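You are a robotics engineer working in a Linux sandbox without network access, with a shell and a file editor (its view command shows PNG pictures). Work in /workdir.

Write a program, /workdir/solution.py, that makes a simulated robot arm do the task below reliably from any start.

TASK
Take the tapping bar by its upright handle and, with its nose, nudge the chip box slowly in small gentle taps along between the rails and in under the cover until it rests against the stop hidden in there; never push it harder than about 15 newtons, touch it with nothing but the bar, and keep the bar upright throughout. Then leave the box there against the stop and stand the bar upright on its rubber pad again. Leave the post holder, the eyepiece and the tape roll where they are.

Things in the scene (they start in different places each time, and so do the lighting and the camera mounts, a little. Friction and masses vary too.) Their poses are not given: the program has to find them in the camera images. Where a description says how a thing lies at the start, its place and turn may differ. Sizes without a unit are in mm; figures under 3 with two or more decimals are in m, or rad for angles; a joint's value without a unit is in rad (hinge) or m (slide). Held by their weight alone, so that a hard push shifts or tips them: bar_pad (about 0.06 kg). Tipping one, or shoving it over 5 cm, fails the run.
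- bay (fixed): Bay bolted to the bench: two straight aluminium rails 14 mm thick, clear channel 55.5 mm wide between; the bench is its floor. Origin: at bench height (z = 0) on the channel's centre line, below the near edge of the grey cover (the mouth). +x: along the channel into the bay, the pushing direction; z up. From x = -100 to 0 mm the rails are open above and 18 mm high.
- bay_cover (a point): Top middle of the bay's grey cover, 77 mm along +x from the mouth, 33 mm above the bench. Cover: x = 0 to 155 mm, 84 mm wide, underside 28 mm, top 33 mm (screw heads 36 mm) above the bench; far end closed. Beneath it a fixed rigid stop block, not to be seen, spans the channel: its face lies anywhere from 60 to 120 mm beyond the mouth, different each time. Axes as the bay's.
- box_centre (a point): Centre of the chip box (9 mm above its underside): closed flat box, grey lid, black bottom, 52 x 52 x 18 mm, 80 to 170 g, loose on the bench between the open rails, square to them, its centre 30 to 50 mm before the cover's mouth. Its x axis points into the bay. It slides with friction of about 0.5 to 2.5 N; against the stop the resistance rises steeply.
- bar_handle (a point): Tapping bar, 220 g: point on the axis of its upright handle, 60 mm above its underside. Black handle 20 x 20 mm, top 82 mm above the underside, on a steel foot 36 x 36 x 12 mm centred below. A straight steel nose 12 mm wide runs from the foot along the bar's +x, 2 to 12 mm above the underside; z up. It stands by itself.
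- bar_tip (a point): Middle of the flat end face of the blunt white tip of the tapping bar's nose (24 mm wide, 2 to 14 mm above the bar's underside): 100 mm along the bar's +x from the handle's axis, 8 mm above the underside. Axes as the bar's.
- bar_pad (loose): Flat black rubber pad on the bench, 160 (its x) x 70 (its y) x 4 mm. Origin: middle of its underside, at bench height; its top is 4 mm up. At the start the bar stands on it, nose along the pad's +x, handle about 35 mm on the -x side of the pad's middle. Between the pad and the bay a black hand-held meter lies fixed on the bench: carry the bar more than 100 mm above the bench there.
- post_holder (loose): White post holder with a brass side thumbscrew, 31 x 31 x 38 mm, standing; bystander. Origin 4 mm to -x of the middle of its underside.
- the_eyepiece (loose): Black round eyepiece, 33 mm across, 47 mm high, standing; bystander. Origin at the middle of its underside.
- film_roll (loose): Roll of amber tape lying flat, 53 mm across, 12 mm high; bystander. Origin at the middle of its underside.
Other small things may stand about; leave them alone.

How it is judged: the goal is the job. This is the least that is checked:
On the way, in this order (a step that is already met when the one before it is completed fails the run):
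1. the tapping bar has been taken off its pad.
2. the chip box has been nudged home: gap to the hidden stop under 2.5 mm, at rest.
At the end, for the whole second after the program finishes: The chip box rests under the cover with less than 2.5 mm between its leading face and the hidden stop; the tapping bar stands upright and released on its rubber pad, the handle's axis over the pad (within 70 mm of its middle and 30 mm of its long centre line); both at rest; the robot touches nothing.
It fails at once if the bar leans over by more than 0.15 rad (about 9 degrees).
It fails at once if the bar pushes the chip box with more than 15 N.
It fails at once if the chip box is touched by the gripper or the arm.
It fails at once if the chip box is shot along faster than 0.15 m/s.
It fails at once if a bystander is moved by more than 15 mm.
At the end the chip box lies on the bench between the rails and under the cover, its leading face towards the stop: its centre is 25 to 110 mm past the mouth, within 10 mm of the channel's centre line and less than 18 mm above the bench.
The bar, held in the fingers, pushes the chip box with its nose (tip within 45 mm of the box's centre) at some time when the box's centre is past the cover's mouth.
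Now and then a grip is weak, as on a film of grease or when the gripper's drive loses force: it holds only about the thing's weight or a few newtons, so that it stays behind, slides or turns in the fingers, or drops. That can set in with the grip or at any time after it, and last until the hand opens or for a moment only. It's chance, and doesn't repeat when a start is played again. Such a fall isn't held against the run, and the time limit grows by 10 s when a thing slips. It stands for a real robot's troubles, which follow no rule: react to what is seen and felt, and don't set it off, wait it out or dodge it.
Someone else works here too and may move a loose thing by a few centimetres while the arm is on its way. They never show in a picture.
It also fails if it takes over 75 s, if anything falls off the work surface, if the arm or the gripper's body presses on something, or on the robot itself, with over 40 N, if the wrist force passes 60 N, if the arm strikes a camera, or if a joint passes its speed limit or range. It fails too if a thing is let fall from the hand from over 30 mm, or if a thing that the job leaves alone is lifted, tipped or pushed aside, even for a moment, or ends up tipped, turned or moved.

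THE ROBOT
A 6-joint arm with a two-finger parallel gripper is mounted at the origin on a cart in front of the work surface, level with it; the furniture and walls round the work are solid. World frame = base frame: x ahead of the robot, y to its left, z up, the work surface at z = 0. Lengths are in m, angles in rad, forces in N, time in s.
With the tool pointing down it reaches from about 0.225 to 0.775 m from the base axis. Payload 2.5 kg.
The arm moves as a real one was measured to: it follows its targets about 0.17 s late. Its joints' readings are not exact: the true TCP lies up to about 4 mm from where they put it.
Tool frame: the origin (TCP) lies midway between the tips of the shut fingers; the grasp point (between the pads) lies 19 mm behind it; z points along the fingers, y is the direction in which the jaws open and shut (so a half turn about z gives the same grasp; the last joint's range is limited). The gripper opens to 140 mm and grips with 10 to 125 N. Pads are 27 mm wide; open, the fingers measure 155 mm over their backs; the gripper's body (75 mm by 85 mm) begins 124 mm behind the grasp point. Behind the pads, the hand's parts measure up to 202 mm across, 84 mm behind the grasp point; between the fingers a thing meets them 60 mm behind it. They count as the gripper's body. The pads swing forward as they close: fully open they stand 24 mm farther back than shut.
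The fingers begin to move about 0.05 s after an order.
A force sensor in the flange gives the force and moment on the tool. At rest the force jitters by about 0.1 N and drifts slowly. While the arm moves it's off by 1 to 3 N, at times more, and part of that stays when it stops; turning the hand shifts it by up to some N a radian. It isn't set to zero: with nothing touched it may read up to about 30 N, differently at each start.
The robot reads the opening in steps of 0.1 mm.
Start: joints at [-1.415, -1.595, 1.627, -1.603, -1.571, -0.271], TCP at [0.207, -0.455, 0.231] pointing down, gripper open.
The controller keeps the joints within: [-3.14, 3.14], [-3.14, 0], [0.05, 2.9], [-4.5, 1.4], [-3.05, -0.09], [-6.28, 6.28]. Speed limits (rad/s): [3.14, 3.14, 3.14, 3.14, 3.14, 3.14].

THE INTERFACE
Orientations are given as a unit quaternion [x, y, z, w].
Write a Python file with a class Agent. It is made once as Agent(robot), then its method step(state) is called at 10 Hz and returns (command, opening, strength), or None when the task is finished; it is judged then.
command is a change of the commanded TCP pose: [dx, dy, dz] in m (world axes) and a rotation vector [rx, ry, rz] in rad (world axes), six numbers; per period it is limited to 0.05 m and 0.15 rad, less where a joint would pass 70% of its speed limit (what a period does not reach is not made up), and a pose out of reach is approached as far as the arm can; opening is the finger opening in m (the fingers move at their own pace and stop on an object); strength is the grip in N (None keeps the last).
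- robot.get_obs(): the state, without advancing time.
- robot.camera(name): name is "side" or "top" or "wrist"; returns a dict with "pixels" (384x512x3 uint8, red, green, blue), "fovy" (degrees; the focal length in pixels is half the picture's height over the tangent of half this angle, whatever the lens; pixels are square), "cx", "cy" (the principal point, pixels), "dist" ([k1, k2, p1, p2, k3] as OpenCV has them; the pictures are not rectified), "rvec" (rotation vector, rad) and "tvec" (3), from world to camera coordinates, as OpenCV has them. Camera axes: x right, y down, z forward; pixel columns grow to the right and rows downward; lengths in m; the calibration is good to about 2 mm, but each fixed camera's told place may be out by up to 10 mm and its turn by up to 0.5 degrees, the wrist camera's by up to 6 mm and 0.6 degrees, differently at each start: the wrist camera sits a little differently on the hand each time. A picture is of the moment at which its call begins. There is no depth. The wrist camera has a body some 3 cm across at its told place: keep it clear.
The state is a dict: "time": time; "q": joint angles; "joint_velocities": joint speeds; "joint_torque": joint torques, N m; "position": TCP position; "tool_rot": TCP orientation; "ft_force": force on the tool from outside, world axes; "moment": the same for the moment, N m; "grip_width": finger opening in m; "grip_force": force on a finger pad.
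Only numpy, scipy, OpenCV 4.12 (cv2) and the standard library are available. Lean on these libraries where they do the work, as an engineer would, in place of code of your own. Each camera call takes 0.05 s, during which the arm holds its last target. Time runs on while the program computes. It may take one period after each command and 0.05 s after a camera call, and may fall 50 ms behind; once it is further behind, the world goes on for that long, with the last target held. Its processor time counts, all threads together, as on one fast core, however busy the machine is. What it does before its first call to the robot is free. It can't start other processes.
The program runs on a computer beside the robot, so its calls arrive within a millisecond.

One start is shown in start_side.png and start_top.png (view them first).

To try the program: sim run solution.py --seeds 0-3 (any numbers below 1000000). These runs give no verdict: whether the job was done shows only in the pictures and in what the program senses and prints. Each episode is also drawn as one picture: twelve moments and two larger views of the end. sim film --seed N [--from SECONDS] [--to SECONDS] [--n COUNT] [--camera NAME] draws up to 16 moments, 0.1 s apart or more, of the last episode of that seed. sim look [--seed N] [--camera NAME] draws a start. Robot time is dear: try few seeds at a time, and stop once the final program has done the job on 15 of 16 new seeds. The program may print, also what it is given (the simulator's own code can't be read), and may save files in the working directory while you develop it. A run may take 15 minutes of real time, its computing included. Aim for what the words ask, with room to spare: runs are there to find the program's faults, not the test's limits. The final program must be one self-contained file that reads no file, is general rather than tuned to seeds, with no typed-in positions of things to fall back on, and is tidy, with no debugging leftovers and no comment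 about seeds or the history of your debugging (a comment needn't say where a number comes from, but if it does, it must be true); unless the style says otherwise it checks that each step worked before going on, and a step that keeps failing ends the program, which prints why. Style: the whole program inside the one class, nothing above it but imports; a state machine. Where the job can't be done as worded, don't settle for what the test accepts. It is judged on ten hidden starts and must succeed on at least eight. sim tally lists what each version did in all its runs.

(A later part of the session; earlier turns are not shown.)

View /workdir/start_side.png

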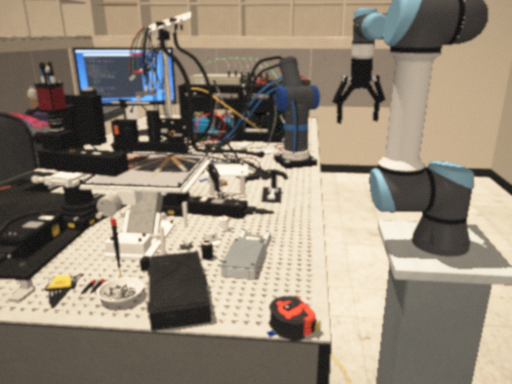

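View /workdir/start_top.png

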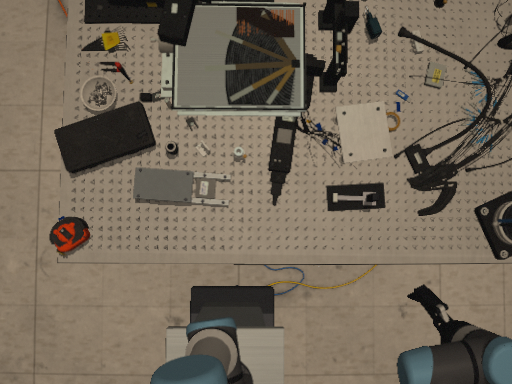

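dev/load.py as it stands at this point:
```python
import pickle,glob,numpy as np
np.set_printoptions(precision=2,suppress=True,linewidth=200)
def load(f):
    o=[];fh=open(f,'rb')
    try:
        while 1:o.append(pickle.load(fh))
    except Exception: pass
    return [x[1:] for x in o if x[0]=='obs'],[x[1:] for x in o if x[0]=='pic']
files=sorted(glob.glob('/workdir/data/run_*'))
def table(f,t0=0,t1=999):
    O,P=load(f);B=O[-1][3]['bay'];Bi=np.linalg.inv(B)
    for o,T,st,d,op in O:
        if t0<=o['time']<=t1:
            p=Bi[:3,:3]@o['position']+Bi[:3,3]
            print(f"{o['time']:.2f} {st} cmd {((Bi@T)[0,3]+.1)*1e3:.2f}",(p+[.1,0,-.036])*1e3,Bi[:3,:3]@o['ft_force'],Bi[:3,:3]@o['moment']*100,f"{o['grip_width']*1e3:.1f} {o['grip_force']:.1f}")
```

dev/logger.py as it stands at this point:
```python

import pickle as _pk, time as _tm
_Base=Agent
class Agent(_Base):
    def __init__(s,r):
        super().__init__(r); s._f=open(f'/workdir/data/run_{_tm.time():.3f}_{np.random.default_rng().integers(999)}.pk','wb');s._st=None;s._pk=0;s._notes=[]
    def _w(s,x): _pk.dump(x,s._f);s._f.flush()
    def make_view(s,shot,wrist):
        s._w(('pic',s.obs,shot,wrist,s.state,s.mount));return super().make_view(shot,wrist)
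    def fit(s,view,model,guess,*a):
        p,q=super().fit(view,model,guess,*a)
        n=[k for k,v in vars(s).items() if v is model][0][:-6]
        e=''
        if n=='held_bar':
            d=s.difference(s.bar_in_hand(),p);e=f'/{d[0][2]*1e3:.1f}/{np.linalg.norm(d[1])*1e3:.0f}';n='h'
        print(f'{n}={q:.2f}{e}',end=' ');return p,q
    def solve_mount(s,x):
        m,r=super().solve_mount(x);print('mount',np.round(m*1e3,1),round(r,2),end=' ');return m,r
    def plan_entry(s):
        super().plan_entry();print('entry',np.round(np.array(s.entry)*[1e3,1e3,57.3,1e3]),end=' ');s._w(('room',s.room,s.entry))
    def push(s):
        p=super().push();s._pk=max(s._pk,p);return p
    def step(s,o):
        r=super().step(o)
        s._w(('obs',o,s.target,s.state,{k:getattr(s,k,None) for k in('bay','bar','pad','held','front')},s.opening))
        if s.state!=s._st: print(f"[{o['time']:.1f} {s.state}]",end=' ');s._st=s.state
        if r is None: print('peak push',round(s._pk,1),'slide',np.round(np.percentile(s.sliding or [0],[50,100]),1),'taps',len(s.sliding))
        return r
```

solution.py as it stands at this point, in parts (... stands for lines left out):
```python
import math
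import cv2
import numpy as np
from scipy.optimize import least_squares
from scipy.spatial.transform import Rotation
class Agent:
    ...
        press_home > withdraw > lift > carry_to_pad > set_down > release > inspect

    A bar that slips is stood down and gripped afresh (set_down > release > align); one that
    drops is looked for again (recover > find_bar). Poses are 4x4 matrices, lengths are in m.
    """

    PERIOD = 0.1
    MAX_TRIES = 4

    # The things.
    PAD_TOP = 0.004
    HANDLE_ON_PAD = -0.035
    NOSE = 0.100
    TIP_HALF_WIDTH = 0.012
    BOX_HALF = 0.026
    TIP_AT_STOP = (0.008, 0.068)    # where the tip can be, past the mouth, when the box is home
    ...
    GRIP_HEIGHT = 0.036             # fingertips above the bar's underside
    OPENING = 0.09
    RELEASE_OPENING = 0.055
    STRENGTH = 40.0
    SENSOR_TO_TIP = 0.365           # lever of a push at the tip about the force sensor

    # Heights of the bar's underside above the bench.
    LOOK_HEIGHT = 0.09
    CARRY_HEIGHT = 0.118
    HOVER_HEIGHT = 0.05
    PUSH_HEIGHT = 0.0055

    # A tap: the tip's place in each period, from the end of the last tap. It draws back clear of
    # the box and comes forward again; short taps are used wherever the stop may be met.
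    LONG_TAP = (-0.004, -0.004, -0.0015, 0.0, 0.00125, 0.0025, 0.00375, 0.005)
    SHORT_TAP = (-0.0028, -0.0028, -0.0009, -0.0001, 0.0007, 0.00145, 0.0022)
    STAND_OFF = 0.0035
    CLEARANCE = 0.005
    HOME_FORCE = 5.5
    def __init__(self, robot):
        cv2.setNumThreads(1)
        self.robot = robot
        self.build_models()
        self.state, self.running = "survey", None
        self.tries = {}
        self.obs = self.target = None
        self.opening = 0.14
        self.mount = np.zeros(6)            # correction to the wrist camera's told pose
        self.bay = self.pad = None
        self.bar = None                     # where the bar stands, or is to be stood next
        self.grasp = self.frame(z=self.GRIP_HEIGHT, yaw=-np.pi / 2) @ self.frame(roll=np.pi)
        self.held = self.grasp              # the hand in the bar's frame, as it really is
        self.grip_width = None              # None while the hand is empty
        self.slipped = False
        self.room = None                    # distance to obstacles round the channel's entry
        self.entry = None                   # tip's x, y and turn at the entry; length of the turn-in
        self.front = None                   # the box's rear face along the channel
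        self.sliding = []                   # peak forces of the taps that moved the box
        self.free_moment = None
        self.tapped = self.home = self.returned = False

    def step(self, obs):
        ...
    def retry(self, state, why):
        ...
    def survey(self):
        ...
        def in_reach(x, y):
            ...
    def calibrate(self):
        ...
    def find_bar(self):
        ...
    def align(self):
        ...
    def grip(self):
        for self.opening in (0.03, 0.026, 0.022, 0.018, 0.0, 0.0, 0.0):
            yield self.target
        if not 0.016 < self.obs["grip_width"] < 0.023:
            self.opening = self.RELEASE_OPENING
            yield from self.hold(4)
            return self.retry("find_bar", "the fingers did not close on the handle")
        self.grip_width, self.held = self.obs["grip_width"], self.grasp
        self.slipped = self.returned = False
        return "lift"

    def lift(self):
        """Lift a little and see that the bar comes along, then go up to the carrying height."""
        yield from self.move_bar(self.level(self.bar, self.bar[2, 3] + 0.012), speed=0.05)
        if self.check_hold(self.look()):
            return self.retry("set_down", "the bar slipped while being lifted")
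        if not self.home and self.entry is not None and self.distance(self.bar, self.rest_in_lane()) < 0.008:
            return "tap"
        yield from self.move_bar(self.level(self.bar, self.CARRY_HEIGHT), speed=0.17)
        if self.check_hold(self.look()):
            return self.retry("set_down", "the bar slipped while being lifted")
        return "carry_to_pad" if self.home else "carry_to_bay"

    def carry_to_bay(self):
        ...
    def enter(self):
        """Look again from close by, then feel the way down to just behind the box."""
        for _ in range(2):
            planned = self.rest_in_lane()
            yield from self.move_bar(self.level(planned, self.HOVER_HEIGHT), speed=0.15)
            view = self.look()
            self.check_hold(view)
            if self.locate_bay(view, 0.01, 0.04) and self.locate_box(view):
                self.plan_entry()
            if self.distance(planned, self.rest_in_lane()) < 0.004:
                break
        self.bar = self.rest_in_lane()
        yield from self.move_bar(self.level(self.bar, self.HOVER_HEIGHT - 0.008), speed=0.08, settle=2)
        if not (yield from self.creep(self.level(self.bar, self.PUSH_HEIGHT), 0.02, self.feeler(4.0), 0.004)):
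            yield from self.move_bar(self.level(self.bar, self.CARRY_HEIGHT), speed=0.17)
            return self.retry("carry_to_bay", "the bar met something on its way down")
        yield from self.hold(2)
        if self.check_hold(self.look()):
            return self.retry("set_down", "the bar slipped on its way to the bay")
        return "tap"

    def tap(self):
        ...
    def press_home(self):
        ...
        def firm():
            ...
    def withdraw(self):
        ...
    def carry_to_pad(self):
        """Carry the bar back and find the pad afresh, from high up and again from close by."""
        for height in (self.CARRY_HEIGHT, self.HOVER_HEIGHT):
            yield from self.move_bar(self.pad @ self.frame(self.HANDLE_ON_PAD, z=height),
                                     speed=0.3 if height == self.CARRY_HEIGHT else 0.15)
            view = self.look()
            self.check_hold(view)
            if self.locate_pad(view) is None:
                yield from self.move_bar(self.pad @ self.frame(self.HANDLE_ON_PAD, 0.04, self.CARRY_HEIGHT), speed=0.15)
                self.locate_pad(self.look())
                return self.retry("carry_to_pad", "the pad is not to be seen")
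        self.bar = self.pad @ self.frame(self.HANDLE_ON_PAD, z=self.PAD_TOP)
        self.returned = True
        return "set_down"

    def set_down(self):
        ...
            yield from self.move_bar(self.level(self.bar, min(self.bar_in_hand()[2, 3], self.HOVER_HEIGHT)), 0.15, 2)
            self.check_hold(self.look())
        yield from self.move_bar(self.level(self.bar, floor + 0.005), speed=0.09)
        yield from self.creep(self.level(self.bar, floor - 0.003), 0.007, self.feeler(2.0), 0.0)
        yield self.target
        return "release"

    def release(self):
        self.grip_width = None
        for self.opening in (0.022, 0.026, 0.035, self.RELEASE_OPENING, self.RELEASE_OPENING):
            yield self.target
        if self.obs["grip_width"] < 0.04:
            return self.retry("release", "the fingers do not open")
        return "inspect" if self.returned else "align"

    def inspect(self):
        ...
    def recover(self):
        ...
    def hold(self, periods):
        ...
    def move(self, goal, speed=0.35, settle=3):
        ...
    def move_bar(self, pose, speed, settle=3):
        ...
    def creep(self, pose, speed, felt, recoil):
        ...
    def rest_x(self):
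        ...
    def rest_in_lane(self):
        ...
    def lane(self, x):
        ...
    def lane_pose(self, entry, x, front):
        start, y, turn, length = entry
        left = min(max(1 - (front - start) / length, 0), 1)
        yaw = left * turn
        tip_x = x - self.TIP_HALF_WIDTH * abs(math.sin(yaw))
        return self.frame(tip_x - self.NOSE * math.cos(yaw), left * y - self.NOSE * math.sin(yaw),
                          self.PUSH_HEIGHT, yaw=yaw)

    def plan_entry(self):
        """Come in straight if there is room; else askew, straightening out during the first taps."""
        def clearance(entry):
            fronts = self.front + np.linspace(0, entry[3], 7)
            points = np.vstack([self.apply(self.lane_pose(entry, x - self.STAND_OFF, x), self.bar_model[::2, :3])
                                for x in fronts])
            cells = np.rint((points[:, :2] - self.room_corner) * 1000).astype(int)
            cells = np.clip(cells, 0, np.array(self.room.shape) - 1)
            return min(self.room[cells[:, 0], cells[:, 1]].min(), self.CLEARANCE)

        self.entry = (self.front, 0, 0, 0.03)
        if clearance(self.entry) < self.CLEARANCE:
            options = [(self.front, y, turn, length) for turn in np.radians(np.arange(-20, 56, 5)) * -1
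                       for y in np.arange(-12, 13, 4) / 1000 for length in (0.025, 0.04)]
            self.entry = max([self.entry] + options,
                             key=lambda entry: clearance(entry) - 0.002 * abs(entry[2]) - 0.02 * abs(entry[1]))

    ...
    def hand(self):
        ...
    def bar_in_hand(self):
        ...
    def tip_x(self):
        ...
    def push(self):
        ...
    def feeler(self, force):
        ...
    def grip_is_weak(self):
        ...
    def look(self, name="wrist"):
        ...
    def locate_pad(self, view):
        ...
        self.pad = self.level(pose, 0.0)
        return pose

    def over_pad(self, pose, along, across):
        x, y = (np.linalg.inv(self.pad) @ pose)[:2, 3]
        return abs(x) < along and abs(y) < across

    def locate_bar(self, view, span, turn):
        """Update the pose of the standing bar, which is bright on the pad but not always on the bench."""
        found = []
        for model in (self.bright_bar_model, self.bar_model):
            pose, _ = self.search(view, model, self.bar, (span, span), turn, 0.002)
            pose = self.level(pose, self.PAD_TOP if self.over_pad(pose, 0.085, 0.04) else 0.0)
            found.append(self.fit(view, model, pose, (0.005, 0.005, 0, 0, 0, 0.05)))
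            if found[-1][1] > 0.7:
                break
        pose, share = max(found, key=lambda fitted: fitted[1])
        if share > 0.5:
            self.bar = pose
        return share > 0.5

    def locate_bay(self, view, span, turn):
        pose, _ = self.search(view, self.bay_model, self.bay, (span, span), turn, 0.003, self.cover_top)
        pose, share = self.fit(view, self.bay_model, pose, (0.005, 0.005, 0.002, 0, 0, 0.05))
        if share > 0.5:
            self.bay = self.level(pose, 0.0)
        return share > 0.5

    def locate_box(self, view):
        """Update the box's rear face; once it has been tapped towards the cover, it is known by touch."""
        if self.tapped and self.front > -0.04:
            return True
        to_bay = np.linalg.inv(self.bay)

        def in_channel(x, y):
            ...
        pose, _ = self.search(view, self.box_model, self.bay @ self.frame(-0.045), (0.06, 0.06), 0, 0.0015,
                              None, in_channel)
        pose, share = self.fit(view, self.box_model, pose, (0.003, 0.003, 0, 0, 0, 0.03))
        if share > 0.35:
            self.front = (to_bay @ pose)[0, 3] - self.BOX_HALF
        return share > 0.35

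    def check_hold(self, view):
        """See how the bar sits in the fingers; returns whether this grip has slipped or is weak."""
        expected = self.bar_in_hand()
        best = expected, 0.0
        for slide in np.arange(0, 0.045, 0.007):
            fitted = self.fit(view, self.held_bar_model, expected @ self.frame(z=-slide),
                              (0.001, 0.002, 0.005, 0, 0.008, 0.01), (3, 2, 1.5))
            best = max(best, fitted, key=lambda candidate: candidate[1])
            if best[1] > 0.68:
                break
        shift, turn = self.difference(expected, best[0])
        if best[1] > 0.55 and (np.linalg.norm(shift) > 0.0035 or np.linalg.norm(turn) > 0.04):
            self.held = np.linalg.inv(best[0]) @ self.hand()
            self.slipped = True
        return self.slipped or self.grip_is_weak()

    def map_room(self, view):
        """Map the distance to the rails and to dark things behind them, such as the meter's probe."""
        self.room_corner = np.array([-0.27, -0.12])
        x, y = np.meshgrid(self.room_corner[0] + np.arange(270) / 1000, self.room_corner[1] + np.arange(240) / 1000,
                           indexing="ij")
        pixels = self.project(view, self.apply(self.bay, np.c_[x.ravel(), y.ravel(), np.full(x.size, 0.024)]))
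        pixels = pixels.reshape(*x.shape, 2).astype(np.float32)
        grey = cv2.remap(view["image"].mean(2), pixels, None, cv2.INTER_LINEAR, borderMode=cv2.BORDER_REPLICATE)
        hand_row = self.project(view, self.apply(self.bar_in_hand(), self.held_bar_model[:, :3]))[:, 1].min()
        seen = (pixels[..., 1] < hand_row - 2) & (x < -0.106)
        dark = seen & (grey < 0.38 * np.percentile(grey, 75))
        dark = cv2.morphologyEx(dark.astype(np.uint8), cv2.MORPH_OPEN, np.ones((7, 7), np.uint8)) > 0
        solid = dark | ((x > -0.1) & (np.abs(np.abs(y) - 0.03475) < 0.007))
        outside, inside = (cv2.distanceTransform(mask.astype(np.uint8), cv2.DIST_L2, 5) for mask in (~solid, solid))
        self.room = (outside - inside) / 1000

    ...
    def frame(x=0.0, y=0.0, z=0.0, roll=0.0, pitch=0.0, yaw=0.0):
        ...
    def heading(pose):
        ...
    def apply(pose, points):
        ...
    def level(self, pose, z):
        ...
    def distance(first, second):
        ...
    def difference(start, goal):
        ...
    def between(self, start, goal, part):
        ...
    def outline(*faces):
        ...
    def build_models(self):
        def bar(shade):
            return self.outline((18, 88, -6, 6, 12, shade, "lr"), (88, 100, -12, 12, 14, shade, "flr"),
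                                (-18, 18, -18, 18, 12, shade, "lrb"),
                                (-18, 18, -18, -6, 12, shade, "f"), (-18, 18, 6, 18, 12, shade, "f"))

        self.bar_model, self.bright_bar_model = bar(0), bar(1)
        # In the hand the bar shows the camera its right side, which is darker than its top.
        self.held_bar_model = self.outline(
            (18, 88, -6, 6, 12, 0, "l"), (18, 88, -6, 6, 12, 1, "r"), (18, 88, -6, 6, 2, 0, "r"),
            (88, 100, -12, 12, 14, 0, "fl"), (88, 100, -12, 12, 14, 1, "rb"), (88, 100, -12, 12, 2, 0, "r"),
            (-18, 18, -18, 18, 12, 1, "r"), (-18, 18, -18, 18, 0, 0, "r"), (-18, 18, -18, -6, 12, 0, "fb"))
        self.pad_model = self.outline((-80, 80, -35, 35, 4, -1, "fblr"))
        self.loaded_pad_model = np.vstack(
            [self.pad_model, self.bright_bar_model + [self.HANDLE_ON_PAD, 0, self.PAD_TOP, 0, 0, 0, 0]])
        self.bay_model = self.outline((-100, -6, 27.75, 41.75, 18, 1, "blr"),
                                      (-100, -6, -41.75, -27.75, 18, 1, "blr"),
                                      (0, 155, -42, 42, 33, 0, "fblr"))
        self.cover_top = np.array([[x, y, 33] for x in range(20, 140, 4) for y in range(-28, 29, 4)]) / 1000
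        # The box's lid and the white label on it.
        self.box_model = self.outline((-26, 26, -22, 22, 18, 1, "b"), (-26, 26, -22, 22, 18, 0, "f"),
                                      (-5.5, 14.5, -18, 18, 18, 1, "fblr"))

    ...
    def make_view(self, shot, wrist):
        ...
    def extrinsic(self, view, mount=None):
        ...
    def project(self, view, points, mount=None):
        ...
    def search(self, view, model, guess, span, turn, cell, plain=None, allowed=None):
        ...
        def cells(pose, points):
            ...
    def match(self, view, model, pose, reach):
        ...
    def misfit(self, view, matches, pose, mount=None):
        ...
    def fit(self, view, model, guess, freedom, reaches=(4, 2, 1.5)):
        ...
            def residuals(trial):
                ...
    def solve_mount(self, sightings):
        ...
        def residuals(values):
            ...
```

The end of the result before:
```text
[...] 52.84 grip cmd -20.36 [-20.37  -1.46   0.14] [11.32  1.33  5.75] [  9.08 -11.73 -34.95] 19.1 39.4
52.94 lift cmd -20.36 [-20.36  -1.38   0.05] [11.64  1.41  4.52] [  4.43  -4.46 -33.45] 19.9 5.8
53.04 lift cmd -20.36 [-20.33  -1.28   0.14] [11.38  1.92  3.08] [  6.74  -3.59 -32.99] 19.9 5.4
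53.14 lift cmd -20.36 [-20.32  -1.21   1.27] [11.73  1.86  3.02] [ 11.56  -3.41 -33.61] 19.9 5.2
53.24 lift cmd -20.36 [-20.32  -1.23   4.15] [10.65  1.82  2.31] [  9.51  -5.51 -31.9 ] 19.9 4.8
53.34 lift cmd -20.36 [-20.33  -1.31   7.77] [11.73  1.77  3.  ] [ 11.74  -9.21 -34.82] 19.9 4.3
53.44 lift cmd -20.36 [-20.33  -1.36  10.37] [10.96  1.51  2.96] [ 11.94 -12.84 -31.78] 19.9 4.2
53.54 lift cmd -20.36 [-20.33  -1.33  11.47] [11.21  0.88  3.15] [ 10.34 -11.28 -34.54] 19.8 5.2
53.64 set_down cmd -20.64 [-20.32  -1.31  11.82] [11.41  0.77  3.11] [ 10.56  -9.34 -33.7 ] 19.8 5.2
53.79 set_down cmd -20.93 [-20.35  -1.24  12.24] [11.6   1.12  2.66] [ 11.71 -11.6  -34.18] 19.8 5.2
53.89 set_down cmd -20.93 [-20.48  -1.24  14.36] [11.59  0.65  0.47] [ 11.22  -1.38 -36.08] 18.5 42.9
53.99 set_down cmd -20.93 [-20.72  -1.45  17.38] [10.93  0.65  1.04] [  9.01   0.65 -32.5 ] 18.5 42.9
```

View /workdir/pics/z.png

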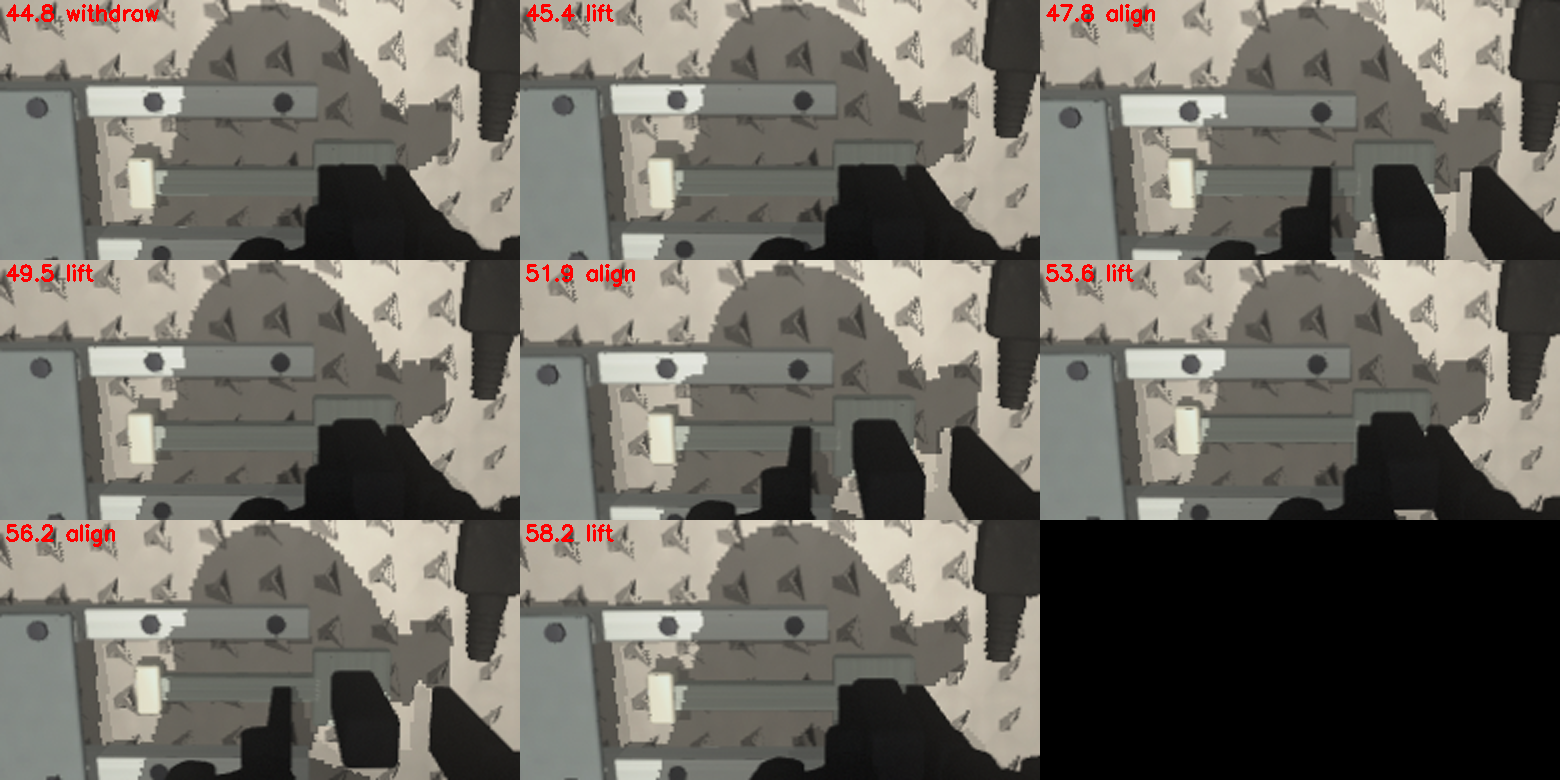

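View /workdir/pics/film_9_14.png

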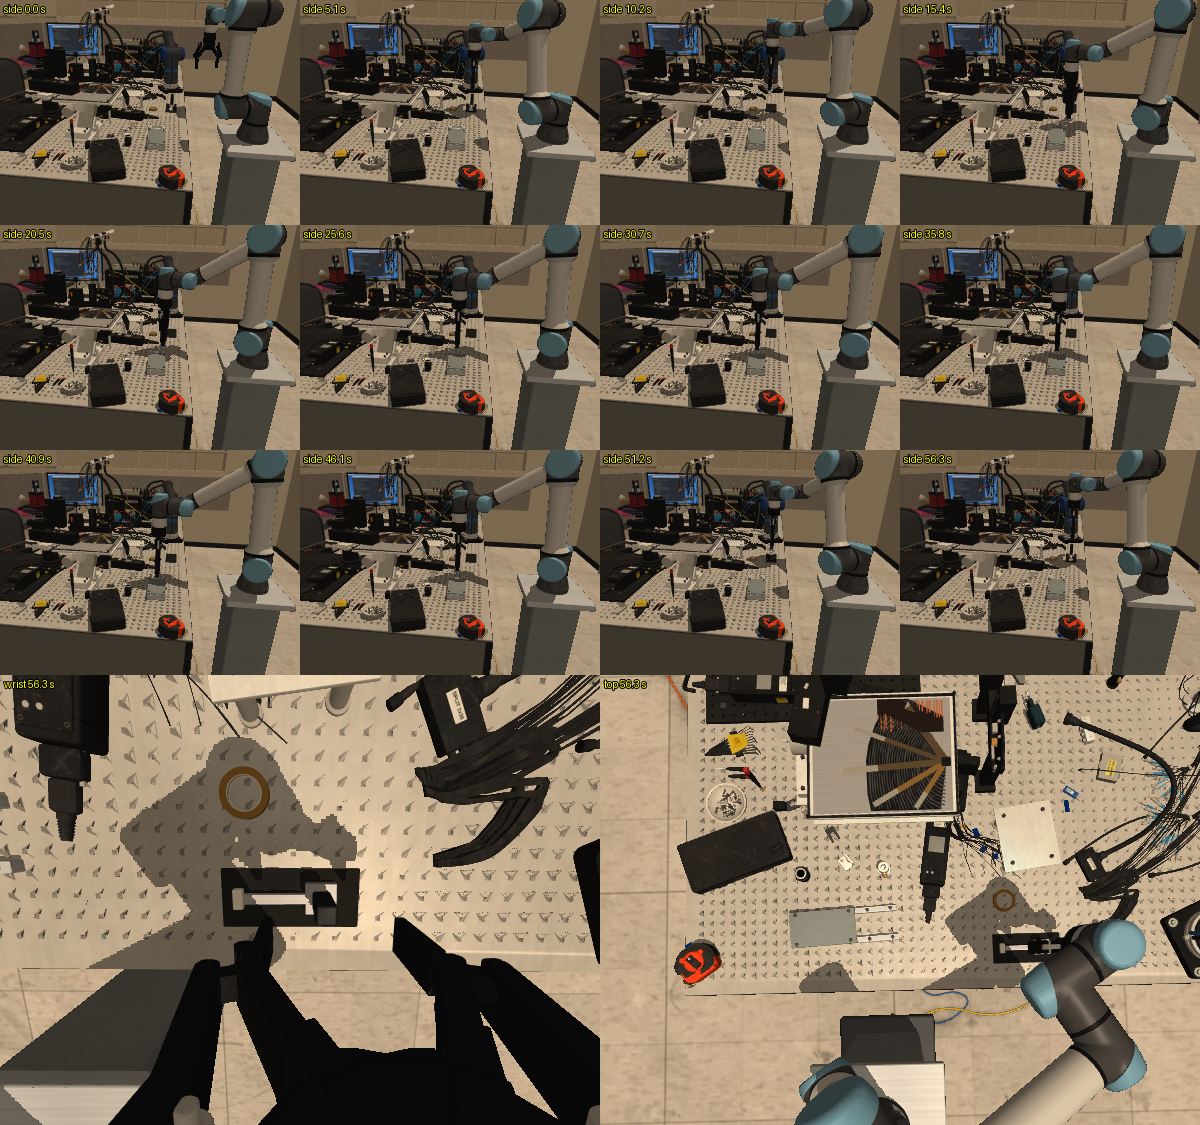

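```bash
cd /workdir; sim film --seed 14 --from 14 --to 24 --n 8 --camera wrist; cat > dev/t5.py <<'E'
import sys;sys.path.insert(0,'/workdir/dev');sys.path.insert(0,'/workdir')
from load import *
from solution import Agent
import cv2
a=Agent(None)
for f in files:
    O,P=load(f);B=O[-1][3]['bay']
    for o,shot,w,st,mt in P:
        if not w or st not in('enter','carry_to_bay'):continue
        a.mount=mt;Y,q=a.fit(a.make_view(shot,w),a.bay_model,B,(.005,.005,.002,0,0,.05));print(f[-12:],st,round(o['position'][2],3),(np.linalg.inv(B)@Y)[:3,3]*1e3,round(q,2))
O,P=load(files[-1])
for f in files[-2:]:
  O,P=load(f)
  if O[-1][0]['time']<57: table(f,52,53.3);table(f,16,19)
E
python3 dev/t5.py
```

```text
picture: /workdir/pics/part_0_14.png
8.227_381.pk carry_to_bay 0.154 [ 0.92 -0.54  0.84] 0.75
8.227_381.pk carry_to_bay 0.154 [ 0.37 -1.1  -0.14] 0.73
8.227_381.pk enter 0.086 [0.08 0.06 0.13] 0.82
8.227_381.pk enter 0.041 [ 0.06  0.56 -0.66] 0.78
8.244_313.pk carry_to_bay 0.154 [ 0.05 -0.91  0.22] 0.84
8.244_313.pk carry_to_bay 0.154 [-1.02 -1.41  1.31] 0.81
8.244_313.pk enter 0.086 [ 0.03 -0.   -1.22] 0.74
8.244_313.pk enter 0.041 [-0.46  0.35 -0.59] 0.67
52.05 set_down cmd -337.53 [-337.39   88.12    8.8 ] [ 2.88 -4.52 -3.93] [  2.66   5.12 -11.41] 19.1 39.4
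52.15 set_down cmd -337.53 [-337.39   88.11    8.4 ] [ 2.72 -4.64 -3.25] [ 4.    5.11 -9.3 ] 19.1 39.4
52.25 set_down cmd -337.53 [-337.39   88.12    7.81] [ 2.98 -5.   -3.61] [  3.65   6.48 -10.27] 19.1 39.4
52.35 set_down cmd -337.53 [-337.39   88.12    7.17] [ 2.63 -4.52 -3.22] [  3.08   4.86 -10.55] 19.1 39.4
52.45 set_down cmd -337.53 [-337.39   88.12    6.52] [ 2.5  -4.68 -3.1 ] [ 2.31  5.89 -9.5 ] 19.1 39.4
52.55 set_down cmd -337.53 [-337.39   88.12    5.85] [ 2.4  -4.39 -3.3 ] [  3.67   6.45 -10.96] 19.1 39.4
52.65 set_down cmd -337.53 [-337.39   88.12    5.18] [ 2.76 -4.24 -3.34] [ 2.28  7.29 -9.49] 19.1 39.4
52.75 set_down cmd -337.53 [-337.38   88.12    4.52] [ 2.22 -3.65 -3.22] [ 3.45  5.36 -9.25] 19.1 39.4
52.85 set_down cmd -337.53 [-337.44   88.07    4.04] [ 5.24 -2.51  5.89] [  60.04 -100.48  -10.7 ] 19.1 40.3
52.95 set_down cmd -337.53 [-337.49   88.01    4.  ] [ 7.2  -1.16 10.26] [ 109.1  -171.07   -9.41] 19.1 40.8
53.05 release cmd -337.53 [-337.46   88.05    4.08] [ 4.93 -2.34  3.67] [ 64.76 -89.69  -9.13] 19.1 40.2
53.15 release cmd -337.53 [-337.5    88.03    4.03] [ 2.11 -4.56 -1.49] [ 2.68  4.08 -6.7 ] 21.9 0.0
53.25 release cmd -337.53 [-337.53   88.03    4.03] [ 2.29 -4.7  -1.14] [ 4.36  4.14 -8.72] 25.9 0.0
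16.00 enter cmd -49.82 [-49.71  62.87   6.59] [ 3.27 -3.02 -3.93] [ 7.18  6.35 -1.73] 19.1 39.1
16.10 enter cmd -49.82 [-49.7   62.88   5.73] [ 3.08 -4.02 -3.99] [ 5.4   4.07 -4.64] 19.1 39.1
16.20 tap cmd -49.82 [-49.72  62.86   5.47] [ 2.98 -4.3  -3.51] [ 6.3   4.27 -5.94] 19.1 39.1
16.35 tap cmd -49.82 [-49.72  62.85   5.37] [ 2.47 -4.29 -3.5 ] [ 5.42  4.88 -4.06] 19.1 39.1
16.45 tap cmd -49.82 [-49.72  62.85   5.35] [ 2.41 -4.18 -3.67] [ 6.23  4.73 -4.15] 19.1 39.1
16.55 tap cmd -49.82 [-49.73  62.85   5.35] [ 2.91 -4.18 -3.34] [ 7.66  4.92 -3.82] 19.1 39.1
16.65 tap cmd -50.32 [-49.72  62.85   5.35] [ 2.49 -3.83 -3.4 ] [ 5.89  5.04 -4.18] 19.1 39.1
16.75 tap cmd -50.32 [-49.76  62.85   5.35] [ 2.97 -3.94 -3.2 ] [ 6.61  3.51 -5.69] 19.1 39.1
16.85 tap cmd -47.82 [-50.    62.85   5.35] [ 2.34 -4.06 -3.21] [ 5.    4.13 -3.22] 19.1 39.1
16.95 tap cmd -46.32 [-49.9   62.83   5.35] [ 2.07 -3.96 -3.2 ] [ 6.88 10.55 -5.51] 19.1 39.1
17.05 tap cmd -46.57 [-48.68  62.85   5.34] [ 2.63 -4.05 -3.55] [ 7.93  4.61 -3.71] 19.1 39.1
17.15 tap cmd -46.78 [-47.26  62.72   5.34] [ 2.54 -4.06 -3.37] [ 7.76  2.13 -4.88] 19.1 39.1
17.25 tap cmd -46.93 [-46.77  61.86   5.38] [ 2.41 -3.58 -3.83] [ 6.14 21.21 -7.39] 19.1 39.2
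17.35 tap cmd -47.04 [-46.73  60.55   5.38] [ 2.31 -3.79 -3.74] [ 3.87 20.2  -8.41] 19.1 39.1
17.45 tap cmd -51.04 [-46.84  59.05   5.38] [ 1.92 -4.06 -2.98] [ 4.51 20.66 -6.18] 19.1 39.1
17.55 tap cmd -51.04 [-47.31  57.62   5.38] [ 2.51 -4.12 -3.95] [ 1.01 11.05 -8.06] 19.1 39.1
17.65 tap cmd -48.54 [-49.16  56.91   5.36] [ 2.48 -3.99 -4.42] [ 6.67  9.97 -4.86] 19.1 39.1
17.75 tap cmd -47.04 [-50.14  56.68   5.34] [ 3.11 -3.26 -3.97] [ 4.81 11.9  -2.45] 19.1 39.1
17.85 tap cmd -47.09 [-49.23  56.61   5.33] [ 2.79 -3.25 -3.73] [ 6.45  7.36 -4.27] 19.1 39.1
17.95 tap cmd -47.09 [-47.96  56.45   5.35] [ 1.86 -3.07 -3.77] [ 5.76 21.46 -6.63] 19.1 39.2
18.05 tap cmd -47.04 [-47.36  55.48   5.38] [ 1.54 -4.28 -3.72] [ 1.6  22.19 -9.04] 19.1 39.2
18.15 tap cmd -46.94 [-47.16  54.03   5.39] [ 1.85 -4.41 -4.37] [  1.63  22.89 -10.13] 19.1 39.2
18.25 tap cmd -50.94 [-47.07  52.39   5.39] [ 2.64 -3.96 -4.11] [ 1.61 23.27 -8.66] 19.1 39.2
18.35 tap cmd -50.94 [-47.33  50.82   5.38] [ 2.37 -3.84 -4.2 ] [-1.25 12.76 -7.65] 19.1 39.2
18.45 tap cmd -48.44 [-49.11  50.07   5.35] [ 2.29 -4.67 -4.09] [ 5.47  8.98 -7.69] 19.1 39.1
18.55 tap cmd -46.94 [-50.05  49.81   5.34] [ 2.26 -4.44 -3.93] [ 3.97 11.7  -7.46] 19.1 39.1
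18.65 tap cmd -46.78 [-49.14  49.73   5.33] [ 2.31 -4.33 -4.02] [ 7.28  8.   -8.14] 19.1 39.1
18.75 tap cmd -46.56 [-47.84  49.55   5.35] [ 2.01 -4.24 -3.35] [  5.64  20.92 -11.44] 19.1 39.2
18.85 tap cmd -46.30 [-47.13  48.51   5.38] [ 2.15 -3.74 -3.96] [  0.73  21.53 -10.58] 19.1 39.2
18.95 tap cmd -45.97 [-46.75  46.94   5.39] [ 1.94 -3.96 -3.54] [ 0.77 23.84 -8.51] 19.1 39.1
```

View /workdir/pics/part_0_14.png

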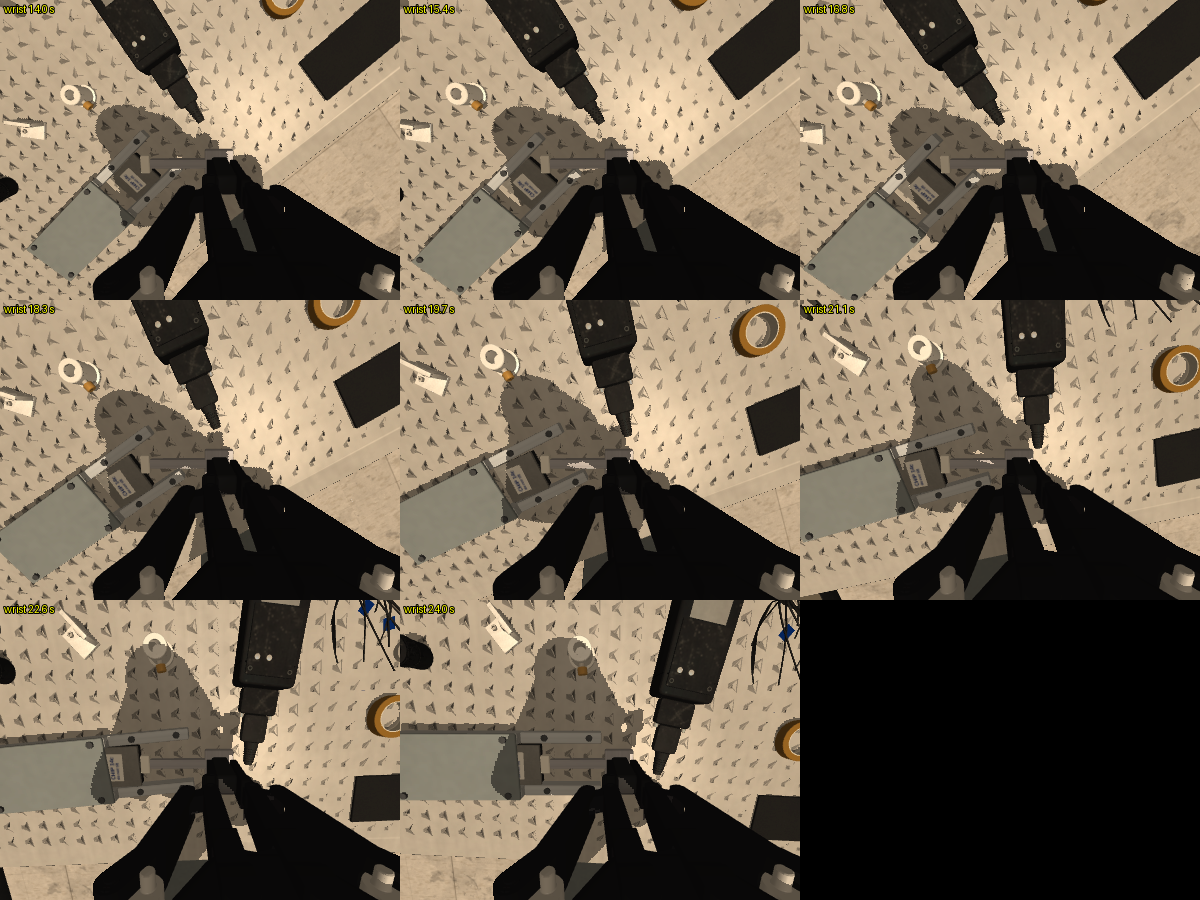

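```bash
cd /workdir; python3 - <<'E'
s=open('solution.py').read()
def rep(a,b):
    global s
    assert s.count(a)==1,(s.count(a),a)
    s=s.replace(a,b)
rep("MAX_TRIES = 4","MAX_TRIES = 5")
rep("CARRY_HEIGHT = 0.118","CARRY_HEIGHT = 0.114")
rep('''        self.grip_width = None              # None while the hand is empty
''','''        self.seen = self.grasp              # the same, as the camera last measured it
        self.grip_width = None              # None while the hand is empty
''')
rep("as it really is","slips included")
rep('''        self.grip_width, self.held = self.obs["grip_width"], self.grasp
        self.slipped = self.returned = False
''','''        self.grip_width = self.obs["grip_width"]
        self.held = self.seen = self.grasp
        self.seen = self.measure_hold(self.look(), [0])
        self.slipped = self.returned = False
''')
a=s.index('        yield from self.move_bar(self.level(self.bar, self.bar[2, 3] + 0.012)');b=s.index('        return "carry_to_pad" if')
s=s[:a]+'''        resume = not self.home and self.entry is not None and self.distance(self.bar, self.rest_in_lane()) < 0.008
        for height, speed in ((self.bar[2, 3] + 0.012, 0.05), (self.CARRY_HEIGHT, 0.17)):
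            for pose in self.move_bar(self.level(self.bar, height), speed):
                yield pose
                if self.grip_is_weak():
                    self.slipped = True
                    break
            if self.check_hold(self.look()):
                return self.retry("set_down", "the grip gave way while lifting")
            if resume:
                return "tap"
'''+s[b:]
rep("self.level(self.bar, self.PUSH_HEIGHT), 0.02,","self.level(self.bar, self.PUSH_HEIGHT), 0.018,")
a=s.index('        for height in (self.CARRY_HEIGHT, self.HOVER_HEIGHT):');b=s.index('    def release(self)')
s=s[:a]+'''        yield from self.move_bar(self.pad @ self.frame(self.HANDLE_ON_PAD, 0.015, self.CARRY_HEIGHT), speed=0.3)
        view = self.look()
        self.check_hold(view)
        self.locate_pad(view)
        for _ in range(3):
            expected = self.pad
            yield from self.move_bar(self.pad @ self.frame(self.HANDLE_ON_PAD, z=self.HOVER_HEIGHT), speed=0.15)
            view = self.look()
            self.check_hold(view)
            if self.locate_pad(view) is None:
                break
            if self.distance(expected, self.pad) < 0.01:
                self.bar = self.pad @ self.frame(self.HANDLE_ON_PAD, z=self.PAD_TOP)
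                self.returned = True
                return "set_down"
        self.pad = self.pad @ self.frame(y=0.025)   # the hand hides what lies to its left
        return self.retry("carry_to_pad", "the pad is not to be seen")

    def set_down(self):
        """Lower the bar, ever more slowly, until its weight is felt to be taken."""
        floor = self.bar[2, 3]
        if self.bar_in_hand()[2, 3] > self.HOVER_HEIGHT + 0.01:
            yield from self.move_bar(self.level(self.bar, self.HOVER_HEIGHT), speed=0.17, settle=2)
            self.check_hold(self.look())
        if self.bar_in_hand()[2, 3] > floor + 0.008:
            yield from self.creep(self.level(self.bar, floor + 0.005), 0.022, self.feeler(4.0), 0.003)
            yield from self.hold(2)
        if self.bar_in_hand()[2, 3] > floor - 0.004:
            yield from self.creep(self.level(self.bar, floor - 0.005), 0.006, self.feeler(2.0), 0.0003)
        yield self.target
        return "release"

'''+s[b:]
rep("left = min(max(1 - (front - start) / length, 0), 1)","left = 1 - min(max((front - start) / length, 0), 1) ** 2")
rep("np.radians(np.arange(-20, 56, 5)) * -1","np.radians(np.arange(-50, 21, 5))")
rep("for length in (0.025, 0.04)]","for length in (0.03, 0.045)]")
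rep("self.front + np.linspace(0, entry[3], 7)","self.front + entry[3] * np.sqrt(np.linspace(0, 1, 8))")
rep("found.append(self.fit(view, model, pose, (0.005, 0.005, 0, 0, 0, 0.05)))","""fitted, share = self.fit(view, model, pose, (0.005, 0.005, 0.001, 0, 0, 0.05))
            found.append((self.level(fitted, pose[2, 3]), share))""")
rep("if found[-1][1] > 0.7:","if share > 0.7:")
rep('''        if share > 0.5:
            self.bar = pose
        return share > 0.5''','''        if share > 0.45:
            self.bar = pose
        return share > 0.45''')
a=s.index('    def check_hold');b=s.index('    def map_room')
s=s[:a]+'''    def measure_hold(self, view, slides):
        """The hand in the bar's frame, tried for several downward slides; unchanged if not seen well."""
        best = self.seen, 0.55
        for slide in slides:
            guess = self.hand() @ np.linalg.inv(self.seen) @ self.frame(z=-slide)
            pose, share = self.fit(view, self.held_bar_model, guess, (0.001, 0.0007, 0.004, 0, 0.008, 0.01), (2, 1.5))
            if share - (0.06 if slide else 0) > best[1]:
                best = np.linalg.inv(pose) @ self.hand(), share
            if best[1] > 0.8:
                break
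        return best[0]

    def check_hold(self, view):
        """See how the bar sits in the fingers; returns whether this grip has slipped or is weak."""
        seen = self.measure_hold(view, np.arange(0, 0.045, 0.005))
        shift, turn = self.difference(self.seen, seen)
        if np.linalg.norm(shift) > 0.004 or np.linalg.norm(turn) > 0.04:
            self.held = self.held @ np.linalg.inv(self.seen) @ seen
            self.seen, self.slipped = seen, True
        return self.slipped or self.grip_is_weak()

'''+s[b:]
open('solution.py','w').write(s)
E
cat > dev/t6.py <<'E'
import sys,time,pickle;sys.path.insert(0,'/workdir/dev');sys.path.insert(0,'/workdir')
from load import *
from solution import Agent
a=Agent(None)
for f in files:
    O,P=load(f);print(f);out=[]
    for o,shot,w,st,mt in P:
        if not w or not .017<o['grip_width']<.021:continue
        a.mount=mt;a.obs=o;a.seen=a.grasp;t=time.time();S=a.measure_hold(a.make_view(shot,w),np.arange(0,.045,.005));d=a.difference(a.grasp,S)
        print(round(o['time'],1),st,d[0]*1e3,d[1]*1e3,round(time.time()-t,2))
    fh=open(f,'rb')
    try:
        while 1:
            x=pickle.load(fh)
            if x[0]=='room':
                a.room=x[1];a.front=x[2][0];a.room_corner=np.array([-.27,-.12]);t=time.time();a.plan_entry();print(np.array(x[2])*[1e3,1e3,57.3,1e3],np.array(a.entry)*[1e3,1e3,57.3,1e3],time.time()-t)
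    except EOFError: pass
E
python3 dev/t6.py
```

```text
/workdir/data/run_1799220527.687_756.pk
7.6 survey [-0.5  -0.36  0.91] [-0.   -3.97  3.17] 0.01
8.2 survey [-0.51 -0.36  1.01] [-0.   -3.71  4.12] 0.01
9.4 survey [-0.26 -0.49  1.55] [-0.   -5.25  0.4 ] 0.01
11.0 survey [-0.53  0.16 -1.15] [-0.   -2.73  1.27] 0.01
12.0 survey [-0.19 -0.39  1.32] [ 0.   -2.86  0.87] 0.01
13.7 survey [-0.53 -0.2   0.37] [-0.   -3.44  2.57] 0.05
19.8 survey [-0.65 -0.44  1.52] [-0.   -3.4   2.63] 0.05
44.6 survey [0. 0. 0.] [0. 0. 0.] 0.04
47.9 survey [0. 0. 0.] [0. 0. 0.] 0.04
51.1 survey [0. 0. 0.] [0. 0. 0.] 0.04
/workdir/data/run_1799220527.687_786.pk
7.5 survey [-0.4  -0.26  1.07] [ 0.   -1.91 -4.84] 0.01
8.2 survey [-0.43 -0.22  1.06] [-0.   -2.57 -4.63] 0.0
9.3 survey [-0.27 -0.11  0.71] [ 0.   -3.89 -8.03] 0.01
10.8 survey [-0.37 -0.14  0.47] [-0.   -3.17 -6.26] 0.0
11.7 survey [-0.23  0.06 -0.17] [-0.   -0.47 -6.81] 0.01
13.5 survey [-0.33  0.16 -0.41] [ 0.   -1.37 -5.8 ] 0.01
19.5 survey [-0.24  0.1   0.  ] [-0.   -3.03 -8.05] 0.05
44.7 survey [0. 0. 0.] [0. 0. 0.] 0.05
47.8 survey [0. 0. 0.] [0. 0. 0.] 0.05
51.2 survey [0. 0. 0.] [0. 0. 0.] 0.05
/workdir/data/run_1799220938.227_381.pk
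8.2 lift [ 0.15 -0.22  1.32] [-0.   -1.92 -6.48] 0.01
9.5 lift [ 0.13 -0.21  1.21] [ 0.  -1.6 -5.4] 0.01
11.4 carry_to_bay [0.02 0.19 0.03] [ 0.   -2.4  -3.03] 0.0
12.2 carry_to_bay [0.04 0.17 0.09] [ 0.   -1.43 -5.03] 0.0
13.6 enter [-0.   -0.2   1.22] [-0.   -3.5  -2.67] 0.01
16.2 enter [-0.24 -0.42  2.48] [ 0.   -0.11 -3.18] 0.01
45.1 withdraw [-0.14 -0.27  1.9 ] [-0.   -0.96 -3.68] 0.0
45.8 lift [ 0.14 -0.01  0.65] [ 0.   -3.37 -2.94] 0.01
47.1 lift [-0.   -0.06  0.85] [-0.   -1.18 -0.62] 0.0
49.3 carry_to_pad [ 0.11 -0.18  0.99] [-0.   -2.75 -5.4 ] 0.01
50.5 carry_to_pad [ 0.2  -0.27  1.62] [-0.   -1.87 -6.6 ] 0.01
50.8 set_down [ 0.17 -0.28  1.57] [ 0.   -2.86 -6.18] 0.01
[-67.78   4.   -25.    40.  ] [-67.78   0.   -15.    45.  ] 0.024318933486938477
[-67.53  -8.   -45.    40.  ] [-67.53   0.   -25.    45.  ] 0.02436971664428711
[-67.12  -8.   -45.    40.  ] [-67.12   0.   -25.    45.  ] 0.02359628677368164
/workdir/data/run_1799220938.244_313.pk
8.3 lift [0. 0. 0.] [0. 0. 0.] 0.03
9.6 lift [0. 0. 0.] [0. 0. 0.] 0.04
11.5 carry_to_bay [-0.56 -2.01 -1.06] [ 0.   -6.65  1.33] 0.01
12.4 carry_to_bay [0. 0. 0.] [0. 0. 0.] 0.05
14.0 enter [ 0.18 -2.35  0.24] [ 0.   -1.49  1.51] 0.01
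16.6 enter [ 0.3  -1.91 -1.03] [-0.   -3.35  0.75] 0.05
44.8 withdraw [-0.35 -2.32  0.14] [-0.   -7.57  0.13] 0.05
45.4 lift [-0.5  -2.42  0.9 ] [-0.   -8.77 -1.32] 0.05
49.5 lift [-0.71 -1.    3.04] [ 0.   -5.59  1.12] 0.0
53.6 lift [-0.62 -0.3  14.5 ] [-0.   -3.8   0.24] 0.02
58.2 lift [-0.82 -0.83  3.85] [-0.   -4.03 -2.34] 0.01
[-71.27   8.    -0.    40.  ] [-71.27   4.     0.    45.  ] 0.024631023406982422
[-70.64   4.    -0.    40.  ] [-70.64   4.     0.    30.  ] 0.024326562881469727
[-71.37   4.    -0.    40.  ] [-71.37   4.     0.    30.  ] 0.024437904357910156
```

```bash
cd /workdir; python3 - <<'E'
s=open('solution.py').read()
def rep(a,b):
    global s
    assert s.count(a)==1,(s.count(a),a)
    s=s.replace(a,b)
rep("self.seen = self.measure_hold(self.look(), [0])","self.seen = self.measure_hold(self.look(), [0], 0.002, (3, 2, 1.5))")
rep("def measure_hold(self, view, slides):","def measure_hold(self, view, slides, sideways, reaches):")
rep("(0.001, 0.0007, 0.004, 0, 0.008, 0.01), (2, 1.5))","(0.001, sideways, 0.004, 0, 0.008, 0.01), reaches)")
rep("self.measure_hold(view, np.arange(0, 0.045, 0.005))","self.measure_hold(view, np.arange(0, 0.045, 0.005), 0.0007, (2, 1.5))")
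a=s.index('    def locate_bar');b=s.index('    def locate_bay')
s=s[:a]+'''    def locate_bar(self, view, span, turn):
        """Update the pose of the standing bar; returns whether it was seen."""
        found = []
        for model in (self.bright_bar_model, self.bar_model):   # on the pad, on the bench
            pose, _ = self.search(view, model, self.bar, (span, span), turn, 0.002)
            floor = self.PAD_TOP if self.over_pad(pose, 0.085, 0.04) else 0.0
            pose = self.level(pose, floor)
            eye = np.linalg.inv(self.extrinsic(view) @ pose)[:3, 3]
            if eye[1] < -0.04:
                model = self.held_bar_model
            for shift in (0, -0.0025, 0.0025):                  # its edges lie close together
                fitted, share = self.fit(view, model, pose @ self.frame(y=shift),
                                         (0.003, 0.003, 0.0015, 0, 0, 0.03), (3, 2, 1.5))
                found.append((self.level(fitted, floor), share))
            pose, share = max(found, key=lambda candidate: candidate[1])
            if share > 0.7:
                break
        if share > 0.5:
            self.bar = pose
        return share > 0.5

'''+s[b:]
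rep("# In the hand the bar shows the camera its right side, which is darker than its top.","# In or below the hand the bar shows the camera its right side, which is darker than its top.")
s=s.replace("held_bar_model","side_bar_model")
open('solution.py','w').write(s)
E
sed -i "s/n=='held_bar'/n=='side_bar' and s.grip_width/; s/print(f'{n}={q:.2f}{e}',end=' ')/s._notes.append((q,n,e))/" dev/logger.py
python3 - <<'E'
s=open('/workdir/dev/logger.py').read()
s+='''for _n in ('locate_pad','locate_bar','locate_bay','locate_box','measure_hold'):
    def _mk(n):
        def f(s,*a):
            s._notes=[];r=getattr(_Base,n)(s,*a)
            if s._notes:
                q,m,e=max(s._notes);print(f'{m}={q:.2f}{e}',end=' ')
            return r
        return f
    setattr(Agent,_n,_mk(_n))
'''
open('/workdir/dev/logger.py','w').write(s)
E
cat > dev/t7.py <<'E'
import sys,time,pickle;sys.path.insert(0,'/workdir/dev');sys.path.insert(0,'/workdir')
from load import *
exec(open('/workdir/solution.py').read());_B=Agent
class A(Agent):
    def fit(s,*a):
        r=super().fit(*a);s.q.append(round(r[1].item(),2));return r
a=A(None)
for f in files[2:]:
    O,P=load(f);print(f)
    for o,shot,w,st,mt in P:
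        if st not in('align','find_bar','inspect'):continue
        d=[x for x in O if x[0]['time']>=o['time']][0][3];a.pad=d['pad'];a.bar=d['bar'];a.q=[]
        a.mount=mt;a.obs=o;t=time.time();a.locate_bar(a.make_view(shot,w),.015,.2)
        print(round(o['time'],1),st,(np.linalg.inv(d['bar'])@a.bar)[:3,3]*1e3,a.bar[:2,3]*1e3,a.q,round(time.time()-t,2))
E
python3 dev/t7.py
```

```text
/workdir/data/run_1799220938.227_381.pk
5.0 find_bar [0.25 0.56 0.  ] [ 414.89 -399.04] [0.71, 0.72, 0.72] 0.05
6.4 align [0.28 0.47 0.  ] [ 413.75 -399.88] [0.9, 0.88, 0.89] 0.04
54.9 inspect [0.11 0.59 0.  ] [ 418.83 -396.29] [0.69, 0.74, 0.72] 0.04
/workdir/data/run_1799220938.244_313.pk
5.1 find_bar [0.22 1.5  0.  ] [ 429.29 -403.2 ] [0.74, 0.74, 0.75] 0.04
6.5 align [0.14 2.74 0.  ] [ 428.16 -403.45] [0.84, 0.47, 0.9] 0.04
47.8 align [0.19 0.31 0.  ] [465.04 -67.86] [0.8, 0.79, 0.43] 0.04
51.9 align [1.17 0.54 0.  ] [465.29 -68.16] [0.82, 0.84, 0.45] 0.04
56.2 align [1.08 0.43 0.  ] [466.02 -69.41] [0.86, 0.8, 0.69] 0.05
```

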